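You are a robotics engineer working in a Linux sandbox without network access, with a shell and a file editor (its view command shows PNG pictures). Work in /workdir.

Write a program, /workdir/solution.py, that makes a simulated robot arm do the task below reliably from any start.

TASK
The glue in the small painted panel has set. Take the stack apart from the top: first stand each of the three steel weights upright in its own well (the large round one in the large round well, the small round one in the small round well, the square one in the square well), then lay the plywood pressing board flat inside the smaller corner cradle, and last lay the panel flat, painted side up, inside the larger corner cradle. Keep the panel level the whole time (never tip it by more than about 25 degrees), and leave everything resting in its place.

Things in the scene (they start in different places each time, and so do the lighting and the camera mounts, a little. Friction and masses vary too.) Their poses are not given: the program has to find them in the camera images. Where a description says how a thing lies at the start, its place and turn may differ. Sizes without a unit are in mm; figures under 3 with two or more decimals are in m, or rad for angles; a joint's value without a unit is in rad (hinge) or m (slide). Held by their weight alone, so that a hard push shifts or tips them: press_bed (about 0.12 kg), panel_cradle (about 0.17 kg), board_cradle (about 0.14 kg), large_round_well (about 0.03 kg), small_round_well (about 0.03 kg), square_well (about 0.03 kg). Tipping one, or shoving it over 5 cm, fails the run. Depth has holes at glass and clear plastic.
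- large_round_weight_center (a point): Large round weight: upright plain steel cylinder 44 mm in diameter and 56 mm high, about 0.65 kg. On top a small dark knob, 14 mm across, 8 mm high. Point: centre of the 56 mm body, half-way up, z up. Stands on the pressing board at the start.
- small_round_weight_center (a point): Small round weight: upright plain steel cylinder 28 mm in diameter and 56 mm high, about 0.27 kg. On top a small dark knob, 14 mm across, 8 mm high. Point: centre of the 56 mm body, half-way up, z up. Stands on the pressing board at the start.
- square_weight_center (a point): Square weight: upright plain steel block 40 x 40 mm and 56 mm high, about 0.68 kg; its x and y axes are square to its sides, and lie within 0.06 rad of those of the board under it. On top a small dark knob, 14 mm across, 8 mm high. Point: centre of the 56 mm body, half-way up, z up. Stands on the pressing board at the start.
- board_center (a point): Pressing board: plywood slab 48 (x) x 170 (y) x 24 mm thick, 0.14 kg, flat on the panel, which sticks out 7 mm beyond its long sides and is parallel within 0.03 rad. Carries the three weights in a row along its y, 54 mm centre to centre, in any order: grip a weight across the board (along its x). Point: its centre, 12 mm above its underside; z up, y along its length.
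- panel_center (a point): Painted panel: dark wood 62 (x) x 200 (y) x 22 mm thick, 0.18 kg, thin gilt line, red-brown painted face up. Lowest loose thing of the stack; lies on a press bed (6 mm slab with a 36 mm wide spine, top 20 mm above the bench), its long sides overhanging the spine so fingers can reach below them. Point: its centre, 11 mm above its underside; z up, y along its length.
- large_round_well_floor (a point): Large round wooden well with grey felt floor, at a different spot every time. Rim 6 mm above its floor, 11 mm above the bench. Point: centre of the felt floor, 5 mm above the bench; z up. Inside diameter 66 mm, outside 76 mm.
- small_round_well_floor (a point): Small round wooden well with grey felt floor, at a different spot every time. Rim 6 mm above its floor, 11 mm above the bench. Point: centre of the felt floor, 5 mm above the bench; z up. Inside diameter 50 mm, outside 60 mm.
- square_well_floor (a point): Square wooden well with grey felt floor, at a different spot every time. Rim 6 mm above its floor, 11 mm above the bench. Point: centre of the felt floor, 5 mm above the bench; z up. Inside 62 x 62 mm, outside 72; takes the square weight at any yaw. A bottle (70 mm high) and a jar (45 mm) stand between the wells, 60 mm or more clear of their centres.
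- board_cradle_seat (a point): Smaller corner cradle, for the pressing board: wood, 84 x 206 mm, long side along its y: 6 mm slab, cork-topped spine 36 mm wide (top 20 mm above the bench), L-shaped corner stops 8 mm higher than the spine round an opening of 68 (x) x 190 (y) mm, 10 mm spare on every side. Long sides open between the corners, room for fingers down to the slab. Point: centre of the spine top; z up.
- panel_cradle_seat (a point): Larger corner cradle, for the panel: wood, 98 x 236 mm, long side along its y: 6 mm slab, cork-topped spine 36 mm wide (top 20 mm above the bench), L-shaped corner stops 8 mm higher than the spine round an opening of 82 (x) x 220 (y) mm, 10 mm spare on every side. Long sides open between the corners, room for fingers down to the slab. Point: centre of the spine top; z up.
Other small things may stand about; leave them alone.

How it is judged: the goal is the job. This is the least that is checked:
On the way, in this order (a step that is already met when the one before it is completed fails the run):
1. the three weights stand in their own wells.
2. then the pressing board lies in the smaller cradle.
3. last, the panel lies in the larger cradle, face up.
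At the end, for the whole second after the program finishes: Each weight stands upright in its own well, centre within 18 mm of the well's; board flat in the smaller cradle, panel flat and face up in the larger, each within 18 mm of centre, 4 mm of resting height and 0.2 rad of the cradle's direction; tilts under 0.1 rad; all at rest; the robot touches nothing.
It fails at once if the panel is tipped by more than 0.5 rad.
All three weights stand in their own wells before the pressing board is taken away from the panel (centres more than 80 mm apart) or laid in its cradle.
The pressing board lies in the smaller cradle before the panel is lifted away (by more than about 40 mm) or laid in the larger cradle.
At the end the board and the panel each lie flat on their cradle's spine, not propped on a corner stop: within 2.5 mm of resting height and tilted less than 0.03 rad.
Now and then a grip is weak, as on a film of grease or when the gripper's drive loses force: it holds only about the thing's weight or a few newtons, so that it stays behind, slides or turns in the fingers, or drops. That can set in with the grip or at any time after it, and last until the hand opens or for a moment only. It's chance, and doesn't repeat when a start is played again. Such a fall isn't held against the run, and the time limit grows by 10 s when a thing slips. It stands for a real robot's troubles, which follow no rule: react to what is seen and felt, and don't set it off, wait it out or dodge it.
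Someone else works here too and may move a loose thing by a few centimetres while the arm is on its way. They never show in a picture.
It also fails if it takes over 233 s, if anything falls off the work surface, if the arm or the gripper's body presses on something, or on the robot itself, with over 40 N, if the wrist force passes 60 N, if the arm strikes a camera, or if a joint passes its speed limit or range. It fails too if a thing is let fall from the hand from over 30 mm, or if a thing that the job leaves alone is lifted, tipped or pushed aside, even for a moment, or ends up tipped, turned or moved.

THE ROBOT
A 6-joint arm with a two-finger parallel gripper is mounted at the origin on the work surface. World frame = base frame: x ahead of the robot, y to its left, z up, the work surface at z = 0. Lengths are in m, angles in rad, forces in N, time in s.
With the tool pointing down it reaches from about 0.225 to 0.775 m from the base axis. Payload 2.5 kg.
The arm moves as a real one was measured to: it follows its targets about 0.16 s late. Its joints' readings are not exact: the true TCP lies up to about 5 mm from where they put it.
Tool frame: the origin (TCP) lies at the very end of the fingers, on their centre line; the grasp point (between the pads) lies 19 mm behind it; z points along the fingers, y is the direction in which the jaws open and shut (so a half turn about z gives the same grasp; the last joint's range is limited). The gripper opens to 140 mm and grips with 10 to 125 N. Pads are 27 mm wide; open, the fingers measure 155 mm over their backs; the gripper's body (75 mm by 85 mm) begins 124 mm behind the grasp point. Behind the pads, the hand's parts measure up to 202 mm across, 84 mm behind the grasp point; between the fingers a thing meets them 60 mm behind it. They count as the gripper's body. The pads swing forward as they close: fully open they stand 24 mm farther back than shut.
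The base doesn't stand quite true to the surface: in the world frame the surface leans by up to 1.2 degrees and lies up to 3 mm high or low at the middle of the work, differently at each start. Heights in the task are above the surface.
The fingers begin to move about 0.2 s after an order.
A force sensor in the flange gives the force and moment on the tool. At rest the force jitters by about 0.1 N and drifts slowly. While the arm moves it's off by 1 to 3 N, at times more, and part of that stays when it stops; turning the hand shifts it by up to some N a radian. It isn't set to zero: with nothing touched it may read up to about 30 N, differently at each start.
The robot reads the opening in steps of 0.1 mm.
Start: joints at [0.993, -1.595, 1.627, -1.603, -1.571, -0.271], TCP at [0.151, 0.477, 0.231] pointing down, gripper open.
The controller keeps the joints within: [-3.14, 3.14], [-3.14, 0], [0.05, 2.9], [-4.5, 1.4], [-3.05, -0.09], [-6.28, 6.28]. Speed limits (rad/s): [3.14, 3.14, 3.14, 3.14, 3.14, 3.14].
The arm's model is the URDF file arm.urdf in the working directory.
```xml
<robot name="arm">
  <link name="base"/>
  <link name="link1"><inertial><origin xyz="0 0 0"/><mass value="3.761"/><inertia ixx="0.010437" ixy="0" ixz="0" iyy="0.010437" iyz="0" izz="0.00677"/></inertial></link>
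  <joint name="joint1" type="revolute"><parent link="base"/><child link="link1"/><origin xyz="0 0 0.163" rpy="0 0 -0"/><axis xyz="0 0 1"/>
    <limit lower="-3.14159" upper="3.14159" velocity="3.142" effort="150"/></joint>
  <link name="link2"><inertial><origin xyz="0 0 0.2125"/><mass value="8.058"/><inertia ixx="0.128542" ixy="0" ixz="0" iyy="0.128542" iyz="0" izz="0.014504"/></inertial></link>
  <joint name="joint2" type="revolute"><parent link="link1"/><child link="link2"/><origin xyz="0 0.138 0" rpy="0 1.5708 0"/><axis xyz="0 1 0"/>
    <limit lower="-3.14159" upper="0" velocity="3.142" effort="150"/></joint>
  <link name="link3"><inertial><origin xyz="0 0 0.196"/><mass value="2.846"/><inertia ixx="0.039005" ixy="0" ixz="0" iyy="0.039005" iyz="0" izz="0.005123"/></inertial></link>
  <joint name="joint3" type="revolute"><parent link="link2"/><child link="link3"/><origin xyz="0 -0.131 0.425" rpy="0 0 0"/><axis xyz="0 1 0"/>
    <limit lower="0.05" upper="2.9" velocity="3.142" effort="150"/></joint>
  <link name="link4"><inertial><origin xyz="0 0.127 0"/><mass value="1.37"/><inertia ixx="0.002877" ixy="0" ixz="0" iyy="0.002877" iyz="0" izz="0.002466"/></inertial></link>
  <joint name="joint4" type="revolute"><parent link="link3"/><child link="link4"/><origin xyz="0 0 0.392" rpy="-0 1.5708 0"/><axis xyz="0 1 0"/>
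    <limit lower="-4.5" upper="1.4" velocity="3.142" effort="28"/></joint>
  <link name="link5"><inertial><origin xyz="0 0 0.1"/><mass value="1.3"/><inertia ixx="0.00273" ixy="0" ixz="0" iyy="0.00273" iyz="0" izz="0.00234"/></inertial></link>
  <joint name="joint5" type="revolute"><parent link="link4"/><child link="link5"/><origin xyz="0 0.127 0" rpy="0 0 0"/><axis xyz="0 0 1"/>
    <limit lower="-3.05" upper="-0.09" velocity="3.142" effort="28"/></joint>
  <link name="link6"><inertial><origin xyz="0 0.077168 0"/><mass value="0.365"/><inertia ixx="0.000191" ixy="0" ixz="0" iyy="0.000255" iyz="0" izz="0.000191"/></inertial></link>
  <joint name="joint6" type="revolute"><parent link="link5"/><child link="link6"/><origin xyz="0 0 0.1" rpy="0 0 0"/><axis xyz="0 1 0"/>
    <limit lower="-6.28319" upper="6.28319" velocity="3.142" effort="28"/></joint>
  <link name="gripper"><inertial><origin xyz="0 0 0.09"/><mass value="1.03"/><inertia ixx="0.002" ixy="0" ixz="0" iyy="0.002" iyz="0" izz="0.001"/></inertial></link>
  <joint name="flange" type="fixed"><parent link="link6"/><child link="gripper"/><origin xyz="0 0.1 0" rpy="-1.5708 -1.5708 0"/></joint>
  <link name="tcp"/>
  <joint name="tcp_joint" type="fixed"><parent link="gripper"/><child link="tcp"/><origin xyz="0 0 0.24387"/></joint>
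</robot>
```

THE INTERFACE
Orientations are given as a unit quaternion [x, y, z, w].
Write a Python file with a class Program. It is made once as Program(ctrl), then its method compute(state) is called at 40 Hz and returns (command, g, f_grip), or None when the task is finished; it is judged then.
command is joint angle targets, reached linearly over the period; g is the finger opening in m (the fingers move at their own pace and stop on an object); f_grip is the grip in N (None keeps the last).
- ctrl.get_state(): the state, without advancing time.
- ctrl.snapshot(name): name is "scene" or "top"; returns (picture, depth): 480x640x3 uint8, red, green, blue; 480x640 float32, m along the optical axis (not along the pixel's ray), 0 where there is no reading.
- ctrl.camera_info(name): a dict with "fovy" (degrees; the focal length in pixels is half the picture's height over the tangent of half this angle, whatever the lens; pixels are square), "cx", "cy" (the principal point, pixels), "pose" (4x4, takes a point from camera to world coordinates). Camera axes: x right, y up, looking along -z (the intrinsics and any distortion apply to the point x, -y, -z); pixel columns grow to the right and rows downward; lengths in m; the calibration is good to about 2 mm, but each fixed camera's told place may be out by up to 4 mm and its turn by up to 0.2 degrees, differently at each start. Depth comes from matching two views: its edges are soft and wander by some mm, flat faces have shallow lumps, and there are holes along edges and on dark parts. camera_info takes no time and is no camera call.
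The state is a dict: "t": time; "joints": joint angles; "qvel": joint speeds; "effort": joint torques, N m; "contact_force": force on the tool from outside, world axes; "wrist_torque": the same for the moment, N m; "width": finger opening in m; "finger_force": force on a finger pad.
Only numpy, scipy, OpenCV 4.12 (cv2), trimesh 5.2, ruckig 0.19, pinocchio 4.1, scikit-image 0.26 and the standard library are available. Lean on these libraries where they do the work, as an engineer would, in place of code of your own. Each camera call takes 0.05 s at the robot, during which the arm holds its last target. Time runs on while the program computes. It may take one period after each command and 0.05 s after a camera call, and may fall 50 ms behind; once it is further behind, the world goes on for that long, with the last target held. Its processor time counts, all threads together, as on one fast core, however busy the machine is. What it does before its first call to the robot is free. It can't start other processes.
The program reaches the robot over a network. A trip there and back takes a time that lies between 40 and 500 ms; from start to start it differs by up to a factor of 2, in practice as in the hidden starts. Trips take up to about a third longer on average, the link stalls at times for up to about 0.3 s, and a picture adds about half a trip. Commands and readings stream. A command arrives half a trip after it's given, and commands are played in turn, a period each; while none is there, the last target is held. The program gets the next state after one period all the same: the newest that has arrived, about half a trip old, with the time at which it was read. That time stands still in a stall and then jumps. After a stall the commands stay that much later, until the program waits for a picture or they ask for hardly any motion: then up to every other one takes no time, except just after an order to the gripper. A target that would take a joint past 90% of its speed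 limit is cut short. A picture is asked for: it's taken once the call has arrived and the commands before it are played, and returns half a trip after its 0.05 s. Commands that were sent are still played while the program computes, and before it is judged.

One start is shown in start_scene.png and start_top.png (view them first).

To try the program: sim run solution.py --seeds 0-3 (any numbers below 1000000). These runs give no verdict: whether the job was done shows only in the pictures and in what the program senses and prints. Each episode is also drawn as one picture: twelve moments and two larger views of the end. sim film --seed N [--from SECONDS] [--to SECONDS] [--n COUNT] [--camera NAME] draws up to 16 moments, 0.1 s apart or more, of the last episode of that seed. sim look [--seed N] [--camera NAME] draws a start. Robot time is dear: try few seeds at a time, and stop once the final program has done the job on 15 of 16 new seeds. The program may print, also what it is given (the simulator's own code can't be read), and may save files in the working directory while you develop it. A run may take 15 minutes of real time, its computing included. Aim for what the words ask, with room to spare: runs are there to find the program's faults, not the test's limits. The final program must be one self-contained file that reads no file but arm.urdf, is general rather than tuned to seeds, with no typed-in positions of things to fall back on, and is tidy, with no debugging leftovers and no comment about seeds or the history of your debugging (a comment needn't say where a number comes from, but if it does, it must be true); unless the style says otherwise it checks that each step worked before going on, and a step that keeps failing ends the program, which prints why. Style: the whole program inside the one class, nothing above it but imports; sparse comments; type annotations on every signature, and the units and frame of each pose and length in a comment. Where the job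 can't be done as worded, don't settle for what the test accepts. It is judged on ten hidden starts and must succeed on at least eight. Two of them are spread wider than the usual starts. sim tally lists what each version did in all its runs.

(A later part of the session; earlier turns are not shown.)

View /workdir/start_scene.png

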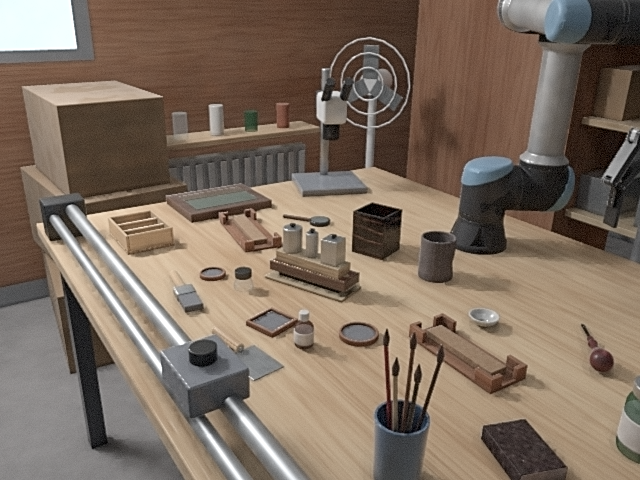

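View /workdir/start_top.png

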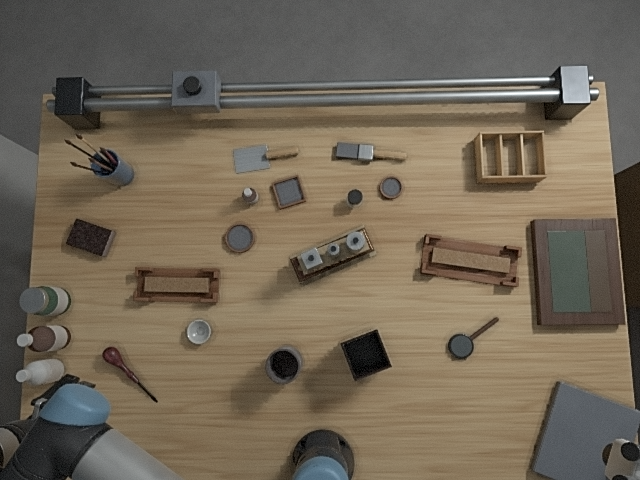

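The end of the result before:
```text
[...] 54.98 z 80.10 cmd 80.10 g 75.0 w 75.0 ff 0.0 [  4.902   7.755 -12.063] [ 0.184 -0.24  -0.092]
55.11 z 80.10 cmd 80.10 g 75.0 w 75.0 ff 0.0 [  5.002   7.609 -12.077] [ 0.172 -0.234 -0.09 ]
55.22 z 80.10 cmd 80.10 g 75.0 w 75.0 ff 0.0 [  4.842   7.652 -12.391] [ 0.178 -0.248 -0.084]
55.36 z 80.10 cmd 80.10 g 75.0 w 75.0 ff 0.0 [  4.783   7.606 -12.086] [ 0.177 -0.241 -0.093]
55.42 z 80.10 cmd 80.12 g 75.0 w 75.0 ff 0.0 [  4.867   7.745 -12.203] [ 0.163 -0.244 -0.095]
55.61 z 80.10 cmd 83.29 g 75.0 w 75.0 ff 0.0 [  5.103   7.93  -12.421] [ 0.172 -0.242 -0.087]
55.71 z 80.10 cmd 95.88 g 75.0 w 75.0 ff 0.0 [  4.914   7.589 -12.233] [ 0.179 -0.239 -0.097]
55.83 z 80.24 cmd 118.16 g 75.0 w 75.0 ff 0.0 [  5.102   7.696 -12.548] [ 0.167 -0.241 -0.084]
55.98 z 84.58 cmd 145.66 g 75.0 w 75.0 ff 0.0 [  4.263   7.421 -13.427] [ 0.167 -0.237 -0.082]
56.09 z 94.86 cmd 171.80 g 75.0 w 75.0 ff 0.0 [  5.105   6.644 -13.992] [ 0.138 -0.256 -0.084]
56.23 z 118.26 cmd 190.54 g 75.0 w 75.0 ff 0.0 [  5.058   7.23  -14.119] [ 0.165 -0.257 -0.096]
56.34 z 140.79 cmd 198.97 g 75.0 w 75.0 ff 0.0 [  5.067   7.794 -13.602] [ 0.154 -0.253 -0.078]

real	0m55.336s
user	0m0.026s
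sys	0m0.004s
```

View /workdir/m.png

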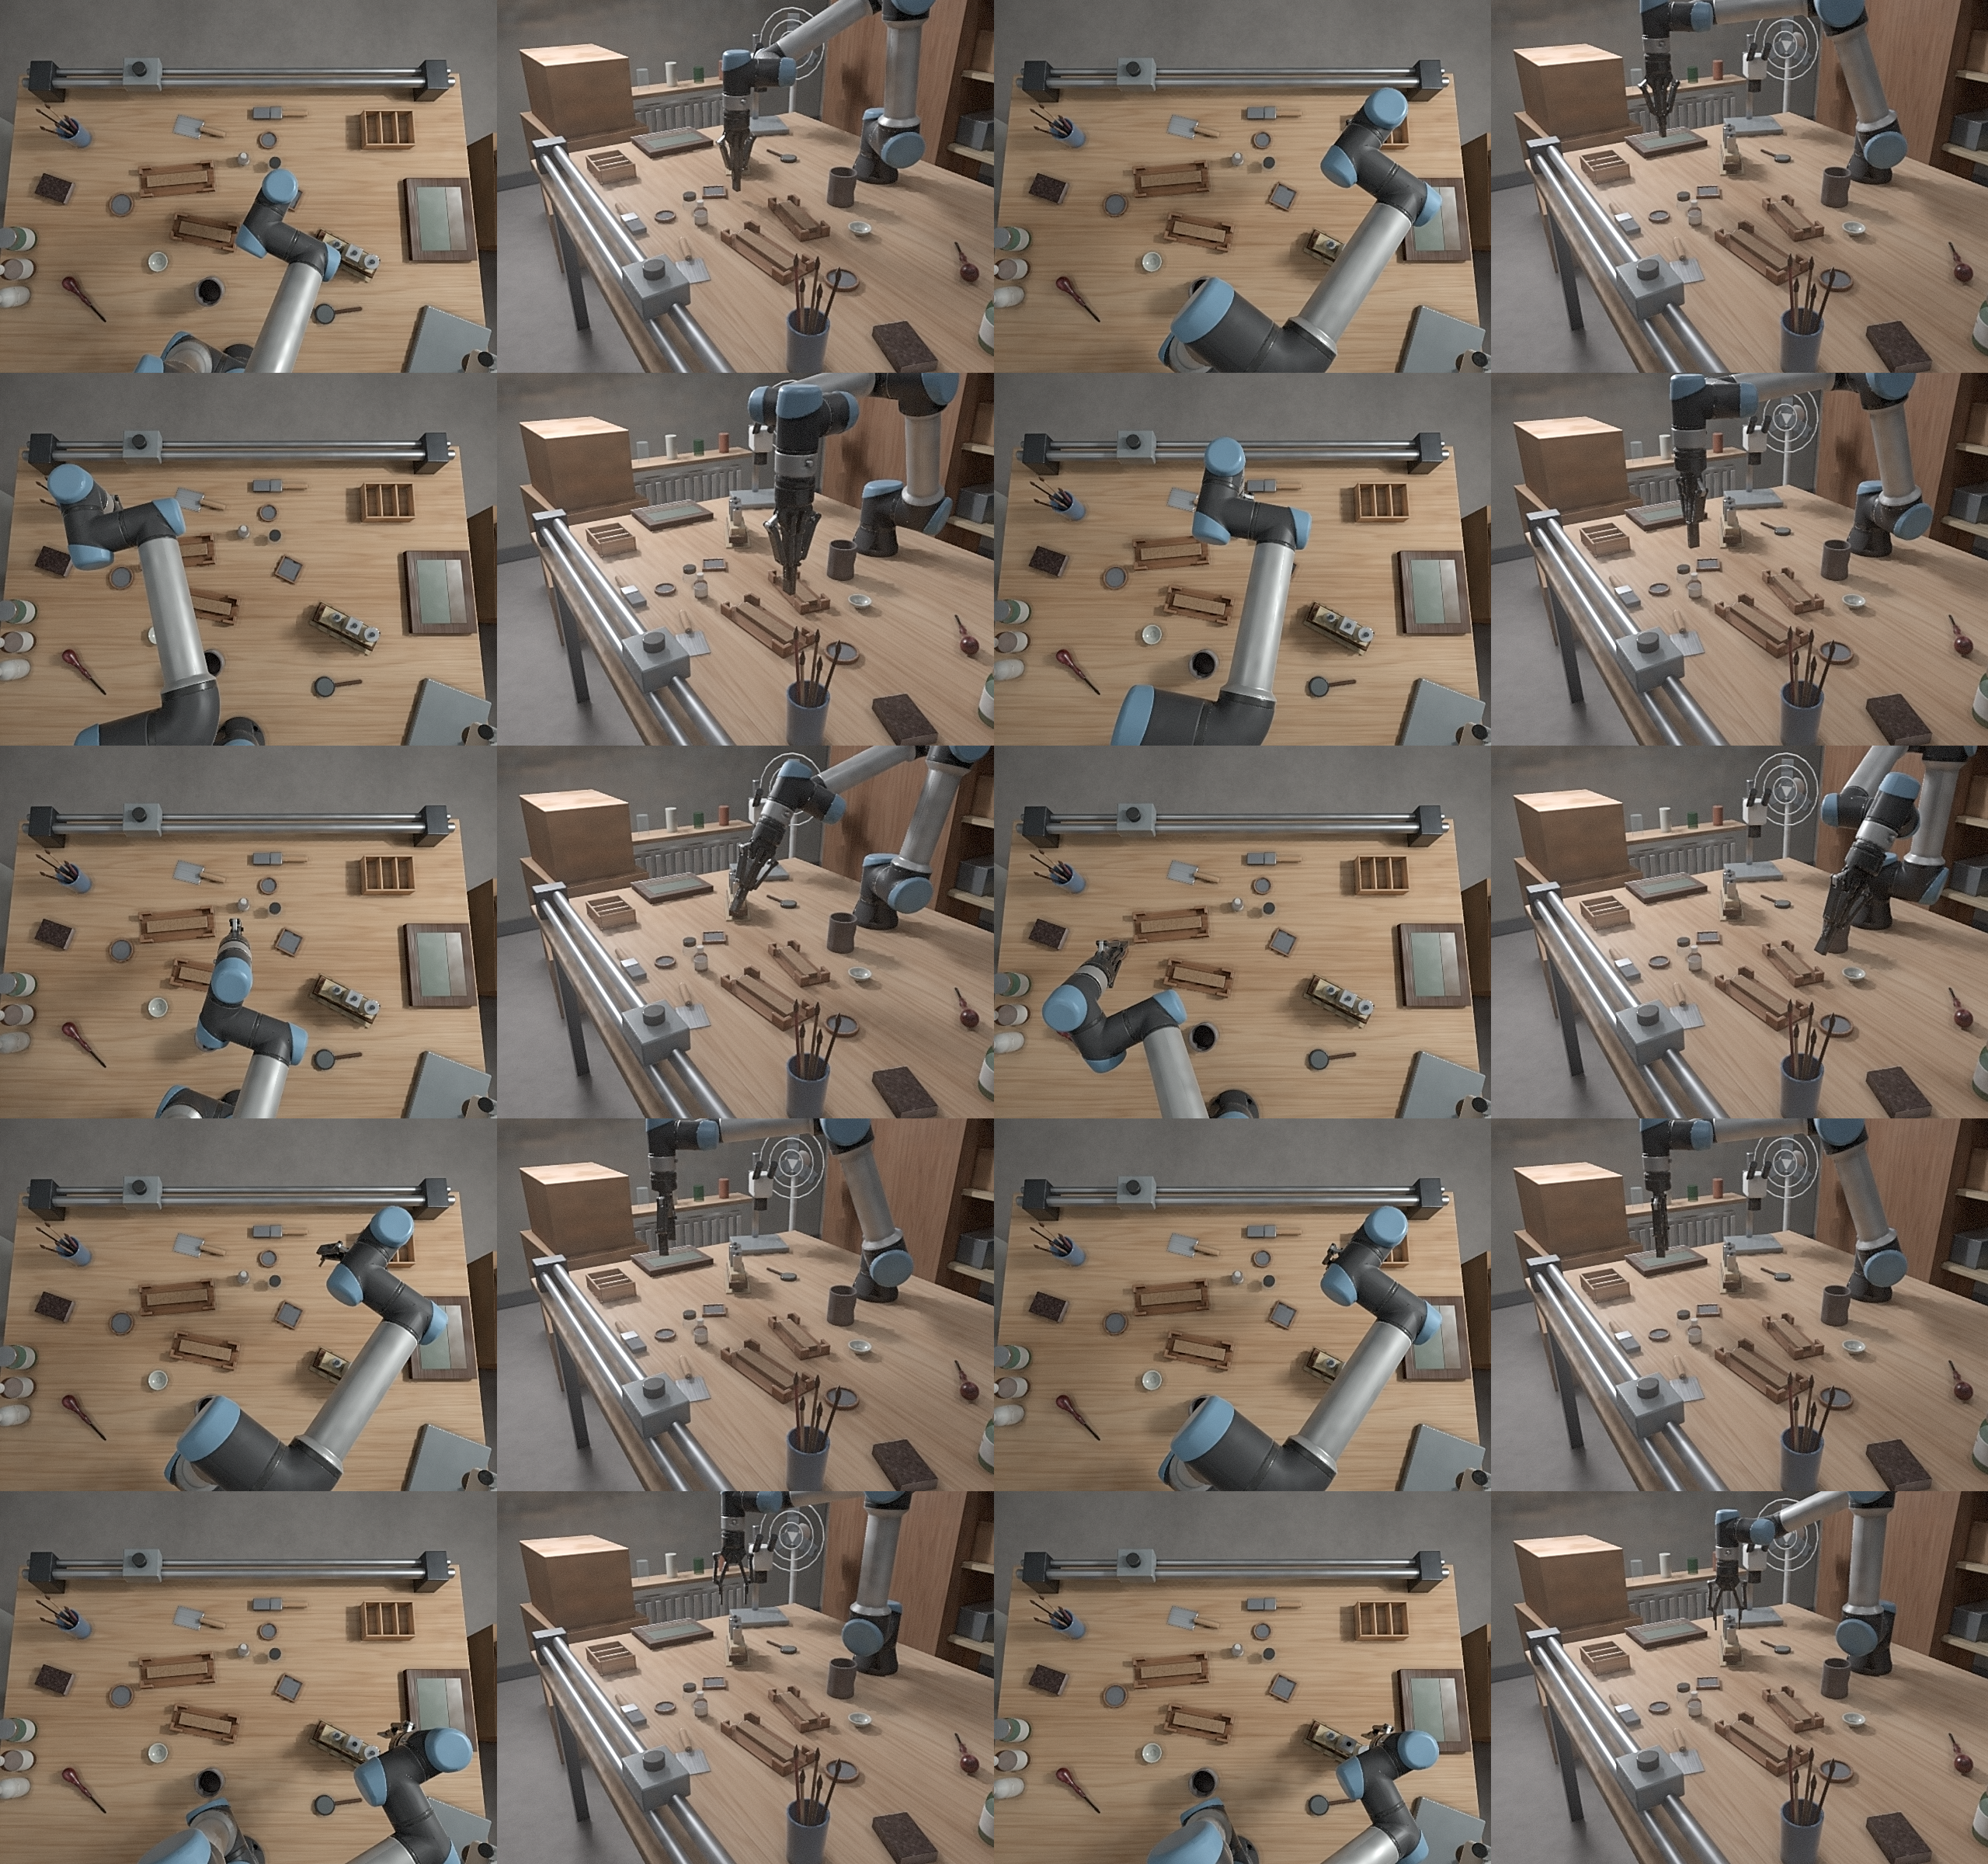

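```bash
cd /workdir; cat > v4.py <<'E'
import pickle,numpy as np,cv2
log,pics=pickle.load(open('data/probe.pkl','rb'));print(len(pics))
a=[cv2.resize(p[2][0][110:230,260:350,::-1],None,fx=5,fy=5,interpolation=cv2.INTER_CUBIC) for p in pics[-4:]]
b=[cv2.resize(pics[k][2][0][y:y+120,x:x+90,::-1],None,fx=5,fy=5,interpolation=cv2.INTER_CUBIC) for k,x,y in((0,265,150),(2,335,190),(3,215,130),(5,385,170))]
cv2.imwrite('m.png',np.vstack([np.hstack(a),np.hstack(b)]))
np.set_printoptions(precision=3,suppress=True,linewidth=200)
for l in log[::25]:
    s=l[1];print('%.2f'%s['t'],l[2],s['contact_force'],s['wrist_torque'],round(s['width'],4))
E
python v4.py
```

View /workdir/m.png

```text
11
0.00 [0.151 0.477 0.231] [  4.043   7.5   -12.546] [ 0.189 -0.242 -0.083] 0.1399
0.48 [0.153 0.475 0.231] [  3.759   7.638 -13.444] [ 0.216 -0.225 -0.082] 0.1051
1.12 [0.217 0.419 0.237] [  2.203   8.658 -12.913] [ 0.229 -0.173 -0.084] 0.0
1.73 [0.32  0.327 0.247] [  2.868   8.104 -12.879] [ 0.189 -0.24  -0.079] 0.0
2.40 [0.35  0.299 0.25 ] [  1.311   8.465 -13.12 ] [ 0.264 -0.164 -0.079] 0.0
3.02 [0.386 0.206 0.25 ] [  1.015   7.078 -11.803] [ 0.31  -0.147 -0.087] 0.0
3.60 [0.462 0.003 0.25 ] [  1.16    7.309 -13.803] [ 0.136 -0.189 -0.069] 0.0
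4.28 [ 0.5   -0.099  0.25 ] [  2.194   7.791 -12.483] [ 0.198 -0.19  -0.07 ] 0.0
4.90 [ 0.497 -0.1    0.216] [  2.151   7.468 -11.727] [ 0.219 -0.18  -0.075] 0.0
5.53 [ 0.487 -0.1    0.1  ] [  1.751   7.248 -11.807] [ 0.218 -0.157 -0.081] 0.0
6.15 [ 0.48  -0.1    0.032] [  2.007   7.877 -12.614] [ 0.223 -0.174 -0.075] 0.0
7.52 [ 0.48 -0.1   0.03] [  2.161   7.81  -12.332] [ 0.219 -0.181 -0.084] 0.0
8.17 [ 0.48  -0.1    0.027] [  2.048   7.933 -12.268] [ 0.22  -0.189 -0.086] 0.0
8.78 [ 0.48  -0.1    0.025] [  2.131   7.811 -12.287] [ 0.213 -0.166 -0.079] 0.0
9.40 [ 0.48  -0.1    0.022] [  1.869   7.582 -12.151] [ 0.227 -0.159 -0.076] 0.0
10.03 [ 0.48  -0.1    0.019] [  1.702   7.449 -12.298] [ 0.208 -0.158 -0.073] 0.0
10.67 [ 0.48  -0.1    0.016] [  2.149   7.622 -11.924] [ 0.222 -0.163 -0.08 ] 0.0
11.27 [ 0.48  -0.1    0.013] [  1.471   7.669 -12.449] [ 0.216 -0.145 -0.085] 0.0
11.89 [ 0.48  -0.1    0.011] [  2.362   7.455 -12.626] [ 0.218 -0.177 -0.08 ] 0.0
12.54 [ 0.48  -0.1    0.008] [  1.968   7.866 -12.337] [ 0.231 -0.169 -0.07 ] 0.0
13.16 [ 0.48  -0.1    0.005] [  2.127   7.66  -12.103] [ 0.22  -0.182 -0.079] 0.0
13.75 [ 0.48  -0.1    0.003] [-7.246 11.277  9.994] [ 1.67   2.871 -0.03 ] 0.0
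14.40 [ 0.48  -0.1    0.003] [-18.465  16.138  35.615] [ 3.385  6.822 -0.032] 0.0
15.02 [ 0.48  -0.1    0.003] [-15.941  14.772  27.997] [ 2.916  5.82  -0.03 ] 0.0
15.66 [ 0.48  -0.1    0.077] [  3.037   7.276 -13.82 ] [ 0.217 -0.18  -0.082] 0.0
16.27 [ 0.48  -0.1    0.191] [  2.048   7.536 -12.573] [ 0.229 -0.175 -0.076] 0.0
16.87 [ 0.484 -0.106  0.199] [  1.86    8.138 -12.38 ] [ 0.254 -0.137 -0.08 ] 0.0
17.52 [ 0.529 -0.181  0.184] [  1.434   9.179 -13.591] [ 0.239 -0.152 -0.076] 0.0
18.12 [ 0.583 -0.272  0.166] [  1.725   7.86  -12.973] [ 0.189 -0.195 -0.084] 0.0
18.74 [ 0.6  -0.3   0.16] [  1.382   8.    -12.618] [ 0.224 -0.155 -0.077] 0.0
20.16 [ 0.6   -0.292  0.16 ] [  2.044   6.064 -12.571] [ 0.092 -0.177 -0.082] 0.0
20.77 [ 0.601 -0.124  0.16 ] [  1.041   5.977 -12.568] [ 0.113 -0.179 -0.086] 0.0
21.40 [0.601 0.16  0.16 ] [  2.153   9.046 -13.095] [ 0.281 -0.197 -0.072] 0.0
22.01 [0.6   0.296 0.16 ] [  1.774   8.342 -12.467] [ 0.294 -0.178 -0.074] 0.0
23.51 [0.6  0.3  0.16] [  1.869   7.65  -12.676] [ 0.224 -0.176 -0.081] 0.0
24.06 [0.605 0.269 0.16 ] [  0.077   8.477 -13.542] [ 0.309 -0.134 -0.077] 0.0
24.73 [0.623 0.162 0.16 ] [ -3.636   5.672 -12.79 ] [ 0.27  -0.026 -0.056] 0.0
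25.38 [0.646 0.025 0.16 ] [ -4.538   1.129 -12.797] [ 0.083  0.078 -0.03 ] 0.0
26.83 [ 0.65 -0.    0.16] [ -4.123   0.579 -12.104] [ 0.113  0.108 -0.035] 0.0
27.49 [0.648 0.    0.16 ] [ -3.489   1.218 -12.235] [ 0.125  0.074 -0.038] 0.0
28.11 [ 0.617 -0.     0.16 ] [ -3.106   3.593 -13.451] [-0.019  0.386 -0.017] 0.0
28.73 [ 0.568 -0.     0.16 ] [  0.008   7.479 -13.039] [0.102 0.882 0.041] 0.0
29.37 [0.55 0.   0.16] [  2.517   7.666 -12.793] [0.218 0.958 0.064] 0.0
30.77 [0.549 0.003 0.16 ] [  2.357   7.523 -12.804] [0.159 0.951 0.031] 0.0
31.42 [0.535 0.091 0.16 ] [  1.95    6.467 -13.059] [0.175 0.956 0.046] 0.0
32.04 [0.511 0.236 0.16 ] [  2.189   9.374 -12.935] [0.376 0.993 0.152] 0.0
32.67 [0.501 0.296 0.16 ] [  2.316   7.286 -12.997] [0.238 0.968 0.095] 0.0
34.04 [0.5  0.3  0.16] [  2.041   7.557 -12.368] [0.23  0.973 0.086] 0.0
34.67 [0.512 0.231 0.16 ] [  2.11    6.294 -12.004] [-0.069  0.756 -0.07 ] 0.1399
35.29 [0.547 0.029 0.16 ] [ -2.492   7.013 -11.972] [0.127 0.56  0.007] 0.1399
35.87 [ 0.585 -0.204  0.16 ] [ -2.427   5.3   -12.853] [ 0.069  0.137 -0.039] 0.1399
36.52 [ 0.6   -0.299  0.16 ] [ -3.044   4.097 -12.902] [ 0.189  0.03  -0.051] 0.1399
37.98 [ 0.6  -0.3   0.16] [ -3.549   4.235 -12.867] [ 0.212  0.028 -0.053] 0.1177
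38.57 [ 0.6  -0.3   0.16] [ -3.458   4.454 -12.387] [ 0.214  0.051 -0.058] 0.06
40.04 [ 0.6  -0.3   0.16] [ -3.604   4.497 -12.475] [ 0.224  0.03  -0.062] 0.06
40.67 [ 0.566 -0.309  0.161] [ -1.591   4.55  -12.793] [ 0.252 -0.079 -0.062] 0.075
41.25 [ 0.436 -0.343  0.166] [  1.236   7.008 -13.037] [ 0.223 -0.139 -0.074] 0.075
41.88 [ 0.332 -0.37   0.17 ] [  4.622   7.503 -12.203] [ 0.159 -0.188 -0.088] 0.075
43.23 [ 0.325 -0.371  0.17 ] [  5.294   7.316 -12.696] [ 0.145 -0.254 -0.077] 0.075
43.87 [ 0.325 -0.372  0.146] [  4.575   6.857 -11.924] [ 0.165 -0.234 -0.088] 0.075
44.48 [ 0.325 -0.371  0.091] [  5.053   7.833 -12.823] [ 0.163 -0.235 -0.074] 0.075
45.95 [ 0.325 -0.371  0.078] [  4.887   7.171 -12.429] [ 0.153 -0.246 -0.08 ] 0.075
46.55 [ 0.325 -0.371  0.078] [  5.061   7.353 -12.238] [ 0.147 -0.24  -0.084] 0.0673
47.17 [ 0.325 -0.371  0.078] [  2.535   8.362 -10.554] [ 0.457  0.511 -0.096] 0.0511
47.77 [ 0.325 -0.372  0.078] [ 2.592  9.196 -6.365] [ 0.858  0.651 -0.101] 0.0426
48.42 [ 0.325 -0.372  0.078] [ 2.569  9.495 -6.406] [ 0.866  0.64  -0.1  ] 0.0426
49.08 [ 0.325 -0.371  0.079] [  4.994   6.98  -18.809] [ 0.224 -0.256 -0.083] 0.0426
49.65 [ 0.325 -0.371  0.105] [  4.77    7.811 -19.162] [ 0.196 -0.265 -0.078] 0.0421
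51.07 [ 0.325 -0.371  0.109] [  4.947   7.274 -18.978] [ 0.207 -0.269 -0.085] 0.0421
51.72 [ 0.325 -0.371  0.109] [  5.012   7.056 -18.793] [ 0.202 -0.258 -0.077] 0.0421
52.34 [ 0.325 -0.371  0.09 ] [  4.525   7.618 -18.754] [ 0.219 -0.25  -0.078] 0.0421
52.98 [ 0.325 -0.371  0.082] [  4.701   9.029 -11.048] [ 0.697 -0.044 -0.12 ] 0.0421
53.54 [ 0.326 -0.372  0.082] [ 3.75  13.597 12.431] [ 2.023  0.746 -0.173] 0.0421
54.20 [ 0.326 -0.372  0.082] [ 3.84  13.588 12.672] [ 2.044  0.755 -0.166] 0.0421
54.84 [ 0.325 -0.371  0.08 ] [  5.198   7.627 -12.31 ] [ 0.168 -0.249 -0.085] 0.075
55.42 [ 0.325 -0.371  0.08 ] [  4.867   7.745 -12.203] [ 0.163 -0.244 -0.095] 0.075
56.09 [ 0.325 -0.371  0.095] [  5.105   6.644 -13.992] [ 0.138 -0.256 -0.084] 0.075
```

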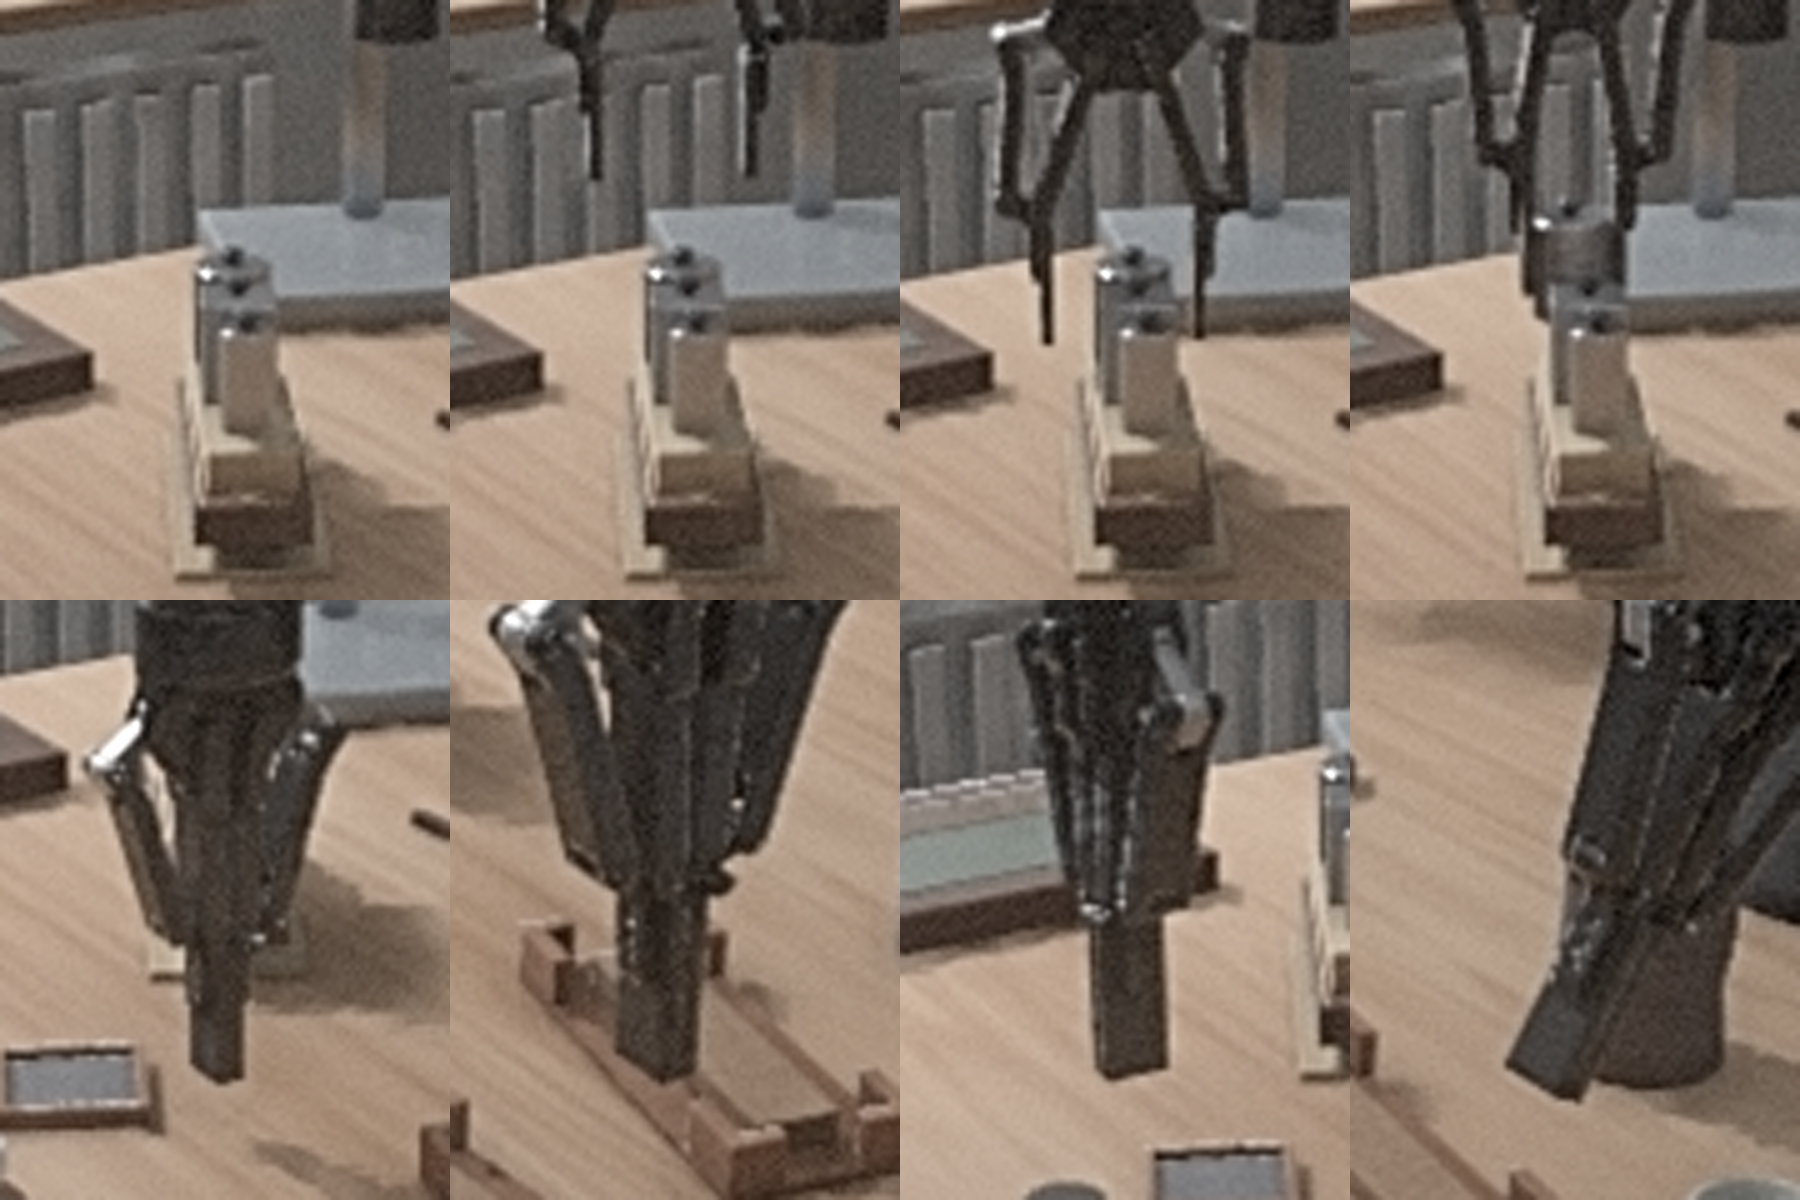

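```bash
cd /workdir; cat > v5.py <<'E'
import pickle,glob,numpy as np,cv2
fs=sorted(glob.glob('data/g_*.pkl'));o=[]
for f in [fs[i] for i in (3,6,9,13)]:
    d=pickle.load(open(f,'rb'));im=d['top'][0][0][130:400,110:540].astype(np.float32)
    L=np.log(im+8);L-=np.median(L,axis=(0,1));print(np.median(im,axis=(0,1)))
    g=L[...,2]-L[...,0]
    o.append(np.hstack([im[...,::-1].astype(np.uint8),cv2.applyColorMap(np.uint8(np.clip((g+.3)/1.0,0,1)*255),cv2.COLORMAP_TURBO),cv2.applyColorMap(np.uint8(np.clip((L[...,1]+1)/1.5,0,1)*255),cv2.COLORMAP_TURBO)]))
cv2.imwrite('m.png',cv2.resize(np.vstack(o),None,fx=1.55,fy=1.55))
E
python v5.py
```

View /workdir/m.png

```text
[139. 121.  96.]
[138. 121.  97.]
[138. 120.  96.]
[137. 117.  92.]
```

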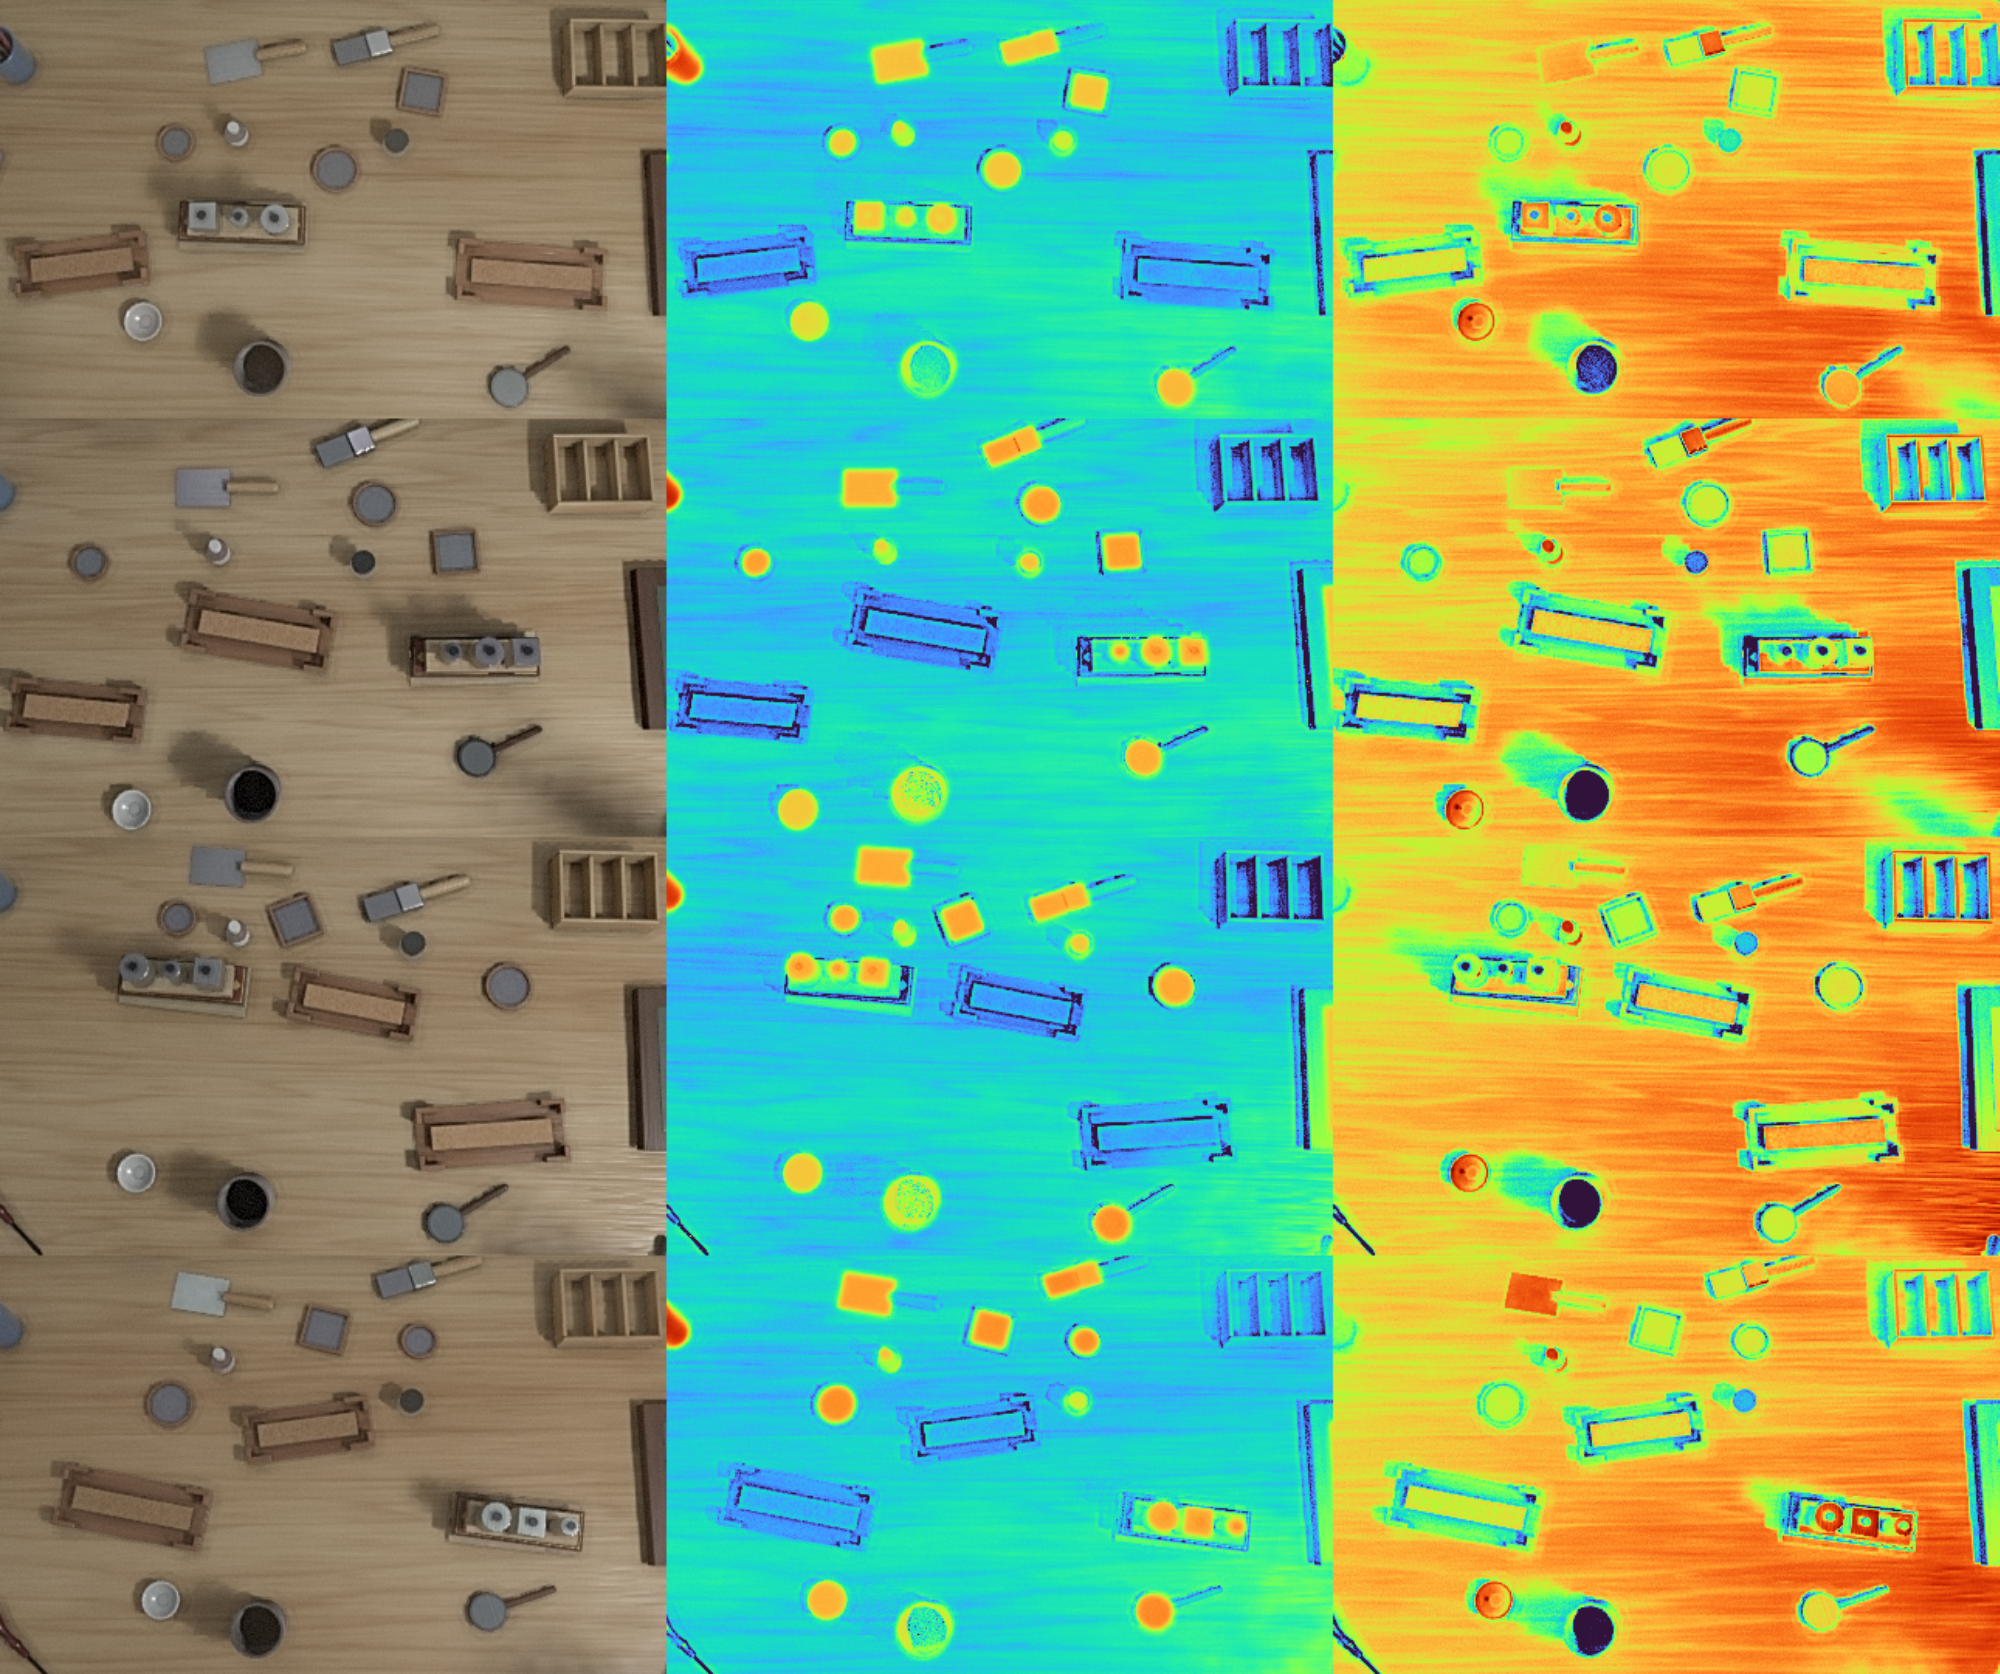

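```bash
cd /workdir; cat > v6.py <<'E'
import pickle,glob,numpy as np,cv2
from scipy import ndimage as ni
fs=sorted(glob.glob('data/g_*.pkl'))
for fn in fs[::2]:
    d=pickle.load(open(fn,'rb'));im,dep=d['top'][0];i=d['top_info'];f=240/np.tan(np.radians(i['fovy'])/2);v,u=np.mgrid[:480,:640]
    Rr=np.stack([(u-i['cx'])/f,-(v-i['cy'])/f,-np.ones_like(dep)],-1)@i['pose'][:3,:3].T;o=i['pose'][:3,3];P=Rr*dep[...,None]+o
    m=(dep>0)&(abs(P[...,2])<.03)&(P[...,0]>.2)&(P[...,0]<.8)&(abs(P[...,1])<.5);A=np.dstack([P[...,0]-.5,P[...,1],np.ones((480,640))]);mm=m
    for t in(.01,.006,.006,.006):
        c=np.linalg.lstsq(A[mm],P[...,2][mm],rcond=None)[0];r=P[...,2]-A@c;mm=m&(abs(r)<t)
    L=np.log(im.astype(np.float32)+8);L-=np.median(L[mm],axis=0);g=L[...,2]-L[...,0];red=L[...,0]-L[...,1]
    lab,n=ni.label((cv2.GaussianBlur(g,(0,0),.8)>.2)&(P[...,0]>.15)&(P[...,0]<.85)&(abs(P[...,1])<.55)|(dep==0)&(g>.2))
    print(fn)
    for k in range(1,n+1):
        b=lab==k
        if 150<b.sum()<1500:
            ring=ni.binary_dilation(b,iterations=2)&~b;ring2=ni.binary_dilation(b,iterations=7)&~ni.binary_dilation(b,iterations=4);h=np.median(r[b])
            if h<.03:print('  ',np.round(np.median(P[b],0)[:2],2),'d %.0f h %.1f g %.2f L %.2f ringred %.3f ringL %.2f'%(np.sqrt(b.sum()*4/np.pi)*np.median(dep[b])/f*1e3,h*1e3,np.median(g[b]),np.median(L[...,1][b])-np.median(L[...,1][ring2]),np.median(red[ring]),np.median(L[...,1][ring])-np.median(L[...,1][ring2])))
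    lab,n=ni.label(ni.binary_opening((abs(ni.median_filter(r,3)-.02)<.007),iterations=2))
    for k in range(1,n+1):
        b=lab==k
        if 500<b.sum()<1300:
            q=P[b&(dep>0)][:,:2];cn=q.mean(0);t=np.linalg.eigh(np.cov(q.T))[1][:,1];s=np.arange(-.12,.12,.0005)
            pr=0
            for w in np.linspace(-.01,.01,9):
                X=cn+s[:,None]*t+w*np.array([-t[1],t[0]]);X=np.c_[X,.02+c[0]*(X[:,0]-.5)+c[1]*X[:,1]+c[2]];C=(X-o)@i['pose'][:3,:3]
                pr=pr+ni.map_coordinates(L[...,1],[i['cy']+f*C[:,1]/C[:,2],i['cx']-f*C[:,0]/C[:,2]],order=1)
            e=pr[6:]-pr[:-6];ss=s[3:-3];print('   spine',cn.round(2),round(ss[np.argmin(np.where((ss>.06)&(ss<.098),e,0))]-ss[np.argmax(np.where((ss<-.06)&(ss>-.098),e,0))],4))
E
python v6.py
```

```text
data/g_3017582.pkl
   [ 0.78 -0.07] d 68 h 17.2 g 0.42 L -0.10 ringred -0.038 ringL -0.26
   [0.71 0.21] d 82 h 3.6 g 0.42 L 0.05 ringred -0.044 ringL -0.10
   [ 0.7  -0.14] d 63 h 5.0 g 0.46 L -0.16 ringred -0.010 ringL -0.36
   [ 0.65 -0.04] d 47 h 5.9 g 0.44 L -0.19 ringred -0.007 ringL -0.42
   [0.6  0.23] d 68 h 6.6 g 0.46 L -0.11 ringred -0.017 ringL -0.25
   [ 0.27 -0.34] d 58 h 10.1 g 0.47 L -0.27 ringred -0.035 ringL -0.70
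   [0.2  0.32] d 60 h 11.8 g 0.36 L 0.22 ringred -0.045 ringL -0.14
   spine [ 0.78 -0.08] 0.1695
   spine [0.55 0.58] 0.163
   spine [0.55 0.05] 0.1605
   spine [0.33 0.27] 0.1915
data/g_3128795.pkl
   [ 0.79 -0.12] d 66 h 15.9 g 0.38 L -0.18 ringred -0.048 ringL -0.38
   [0.75 0.22] d 80 h 2.5 g 0.37 L -0.14 ringred -0.044 ringL -0.19
   [0.71 0.09] d 45 h 6.0 g 0.39 L -0.17 ringred -0.017 ringL -0.44
   [ 0.69 -0.19] d 65 h 5.3 g 0.40 L -0.08 ringred -0.024 ringL -0.34
   [0.66 0.2 ] d 61 h 4.7 g 0.40 L -0.07 ringred -0.024 ringL -0.39
   [0.34 0.24] d 58 h 11.5 g 0.31 L 0.08 ringred -0.057 ringL -0.07
   [ 0.26 -0.1 ] d 93 h 10.7 g 0.35 L -1.30 ringred -0.015 ringL -1.17
   [ 0.27 -0.33] d 57 h 12.0 g 0.43 L -0.38 ringred -0.051 ringL -0.80
   spine [0.55 0.58] 0.155
   spine [ 0.55 -0.09] 0.1605
   spine [ 0.5  -0.36] 0.1895
data/g_3168420.pkl
   [ 0.78 -0.11] d 70 h 17.0 g 0.39 L -0.10 ringred -0.054 ringL -0.34
   [0.7  0.19] d 83 h 2.9 g 0.40 L 0.14 ringred -0.055 ringL -0.11
   [ 0.69 -0.11] d 63 h 5.1 g 0.40 L 0.00 ringred -0.009 ringL -0.23
   [ 0.58 -0.14] d 44 h 4.2 g 0.38 L 0.07 ringred -0.009 ringL -0.13
   [0.52 0.29] d 60 h 4.7 g 0.41 L 0.00 ringred -0.000 ringL -0.24
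   [ 0.26 -0.09] d 94 h 11.5 g 0.37 L -0.94 ringred -0.020 ringL -0.68
   [0.2  0.37] d 61 h 13.7 g 0.37 L 0.35 ringred -0.037 ringL -0.16
   spine [ 0.78 -0.12] 0.1585
   spine [0.55 0.59] 0.1875
   spine [0.51 0.1 ] 0.1625
   spine [0.36 0.29] 0.192
data/g_3247292.pkl
   [ 0.79 -0.06] d 68 h 15.6 g 0.37 L -0.08 ringred -0.025 ringL -0.49
   [0.72 0.18] d 82 h 3.9 g 0.37 L -0.03 ringred -0.029 ringL -0.18
   [ 0.69 -0.11] d 60 h 3.9 g 0.39 L -0.10 ringred -0.003 ringL -0.29
   [ 0.61 -0.24] d 64 h 4.3 g 0.39 L -0.03 ringred 0.003 ringL -0.29
   [0.6  0.36] d 43 h 3.9 g 0.38 L -0.05 ringred 0.014 ringL -0.30
   [ 0.28 -0.26] d 56 h 12.4 g 0.37 L -0.28 ringred -0.043 ringL -0.75
   [0.21 0.28] d 59 h 13.3 g 0.33 L 0.24 ringred -0.039 ringL -0.11
   spine [ 0.8  -0.08] 0.152
   spine [0.55 0.58] 0.1595
   spine [0.48 0.08] 0.1895
   spine [0.36 0.37] 0.162
data/g_3302360.pkl
   [0.76 0.21] d 81 h 1.9 g 0.41 L -0.03 ringred -0.035 ringL -0.11
   [ 0.76 -0.07] d 66 h 16.9 g 0.40 L -0.10 ringred -0.038 ringL -0.26
   [0.69 0.15] d 59 h 4.4 g 0.42 L -0.05 ringred -0.009 ringL -0.26
   [ 0.58 -0.21] d 64 h 5.0 g 0.41 L -0.04 ringred -0.014 ringL -0.17
   [ 0.58 -0.05] d 44 h 4.9 g 0.40 L -0.12 ringred -0.018 ringL -0.27
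   [ 0.38 -0.54] d 51 h 24.3 g 0.22 L 0.06 ringred -0.050 ringL 0.00
   [0.34 0.28] d 59 h 11.9 g 0.36 L 0.19 ringred -0.042 ringL -0.13
   [ 0.29 -0.33] d 58 h 12.3 g 0.45 L -0.29 ringred -0.066 ringL -0.46
   [ 0.26 -0.1 ] d 93 h 9.7 g 0.36 L -1.20 ringred -0.017 ringL -1.02
   spine [0.52 0.4 ] 0.1925
   spine [ 0.42 -0.28] 0.1595
data/g_3340034.pkl
   [ 0.74 -0.08] d 69 h 16.4 g 0.43 L -0.18 ringred -0.055 ringL -0.29
   [0.71 0.19] d 83 h 3.6 g 0.44 L -0.07 ringred -0.055 ringL -0.07
   [ 0.62 -0.05] d 60 h 5.6 g 0.44 L -0.14 ringred 0.004 ringL -0.34
   [0.61 0.15] d 64 h 5.1 g 0.44 L -0.08 ringred 0.006 ringL -0.29
   [ 0.55 -0.17] d 44 h 6.2 g 0.43 L -0.14 ringred -0.005 ringL -0.35
   [0.28 0.28] d 59 h 13.8 g 0.36 L 0.17 ringred -0.049 ringL -0.13
   spine [ 0.75 -0.11] 0.1665
   spine [0.55 0.6 ] 0.1365
   spine [ 0.51 -0.38] 0.189
   spine [ 0.42 -0.1 ] 0.16
data/g_3524182.pkl
   [0.75 0.15] d 84 h 1.7 g 0.42 L 0.00 ringred -0.050 ringL -0.09
   [ 0.76 -0.09] d 68 h 14.7 g 0.42 L -0.13 ringred -0.039 ringL -0.27
   [ 0.65 -0.2 ] d 46 h 6.2 g 0.41 L -0.13 ringred -0.016 ringL -0.35
   [0.62 0.06] d 65 h 4.9 g 0.43 L -0.03 ringred -0.012 ringL -0.22
   [0.55 0.15] d 62 h 5.7 g 0.43 L -0.03 ringred -0.011 ringL -0.28
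   [0.3  0.27] d 60 h 12.5 g 0.36 L 0.18 ringred -0.041 ringL -0.14
   [0.23 0.09] d 63 h 24.9 g 0.25 L -1.12 ringred -0.030 ringL -1.19
   spine [0.55 0.58] 0.163
   spine [0.53 0.38] 0.163
   spine [ 0.39 -0.23] 0.1745
data/g_3670296.pkl
   [ 0.77 -0.12] d 68 h 16.6 g 0.44 L -0.20 ringred -0.039 ringL -0.21
   [0.73 0.18] d 84 h 2.6 g 0.44 L 0.04 ringred -0.045 ringL -0.10
   [0.63 0.27] d 43 h 6.9 g 0.39 L -0.08 ringred 0.007 ringL -0.27
   [ 0.6  -0.07] d 64 h 6.2 g 0.42 L -0.05 ringred 0.003 ringL -0.19
   [ 0.46 -0.54] d 77 h 24.9 g 0.26 L 0.14 ringred -0.045 ringL -0.04
   [ 0.52 -0.37] d 62 h 5.8 g 0.45 L -0.16 ringred 0.004 ringL -0.27
   [0.33 0.27] d 60 h 11.7 g 0.36 L 0.19 ringred -0.045 ringL -0.12
   spine [ 0.77 -0.14] 0.1405
   spine [0.47 0.39] 0.188
   spine [0.46 0.06] 0.1595
```

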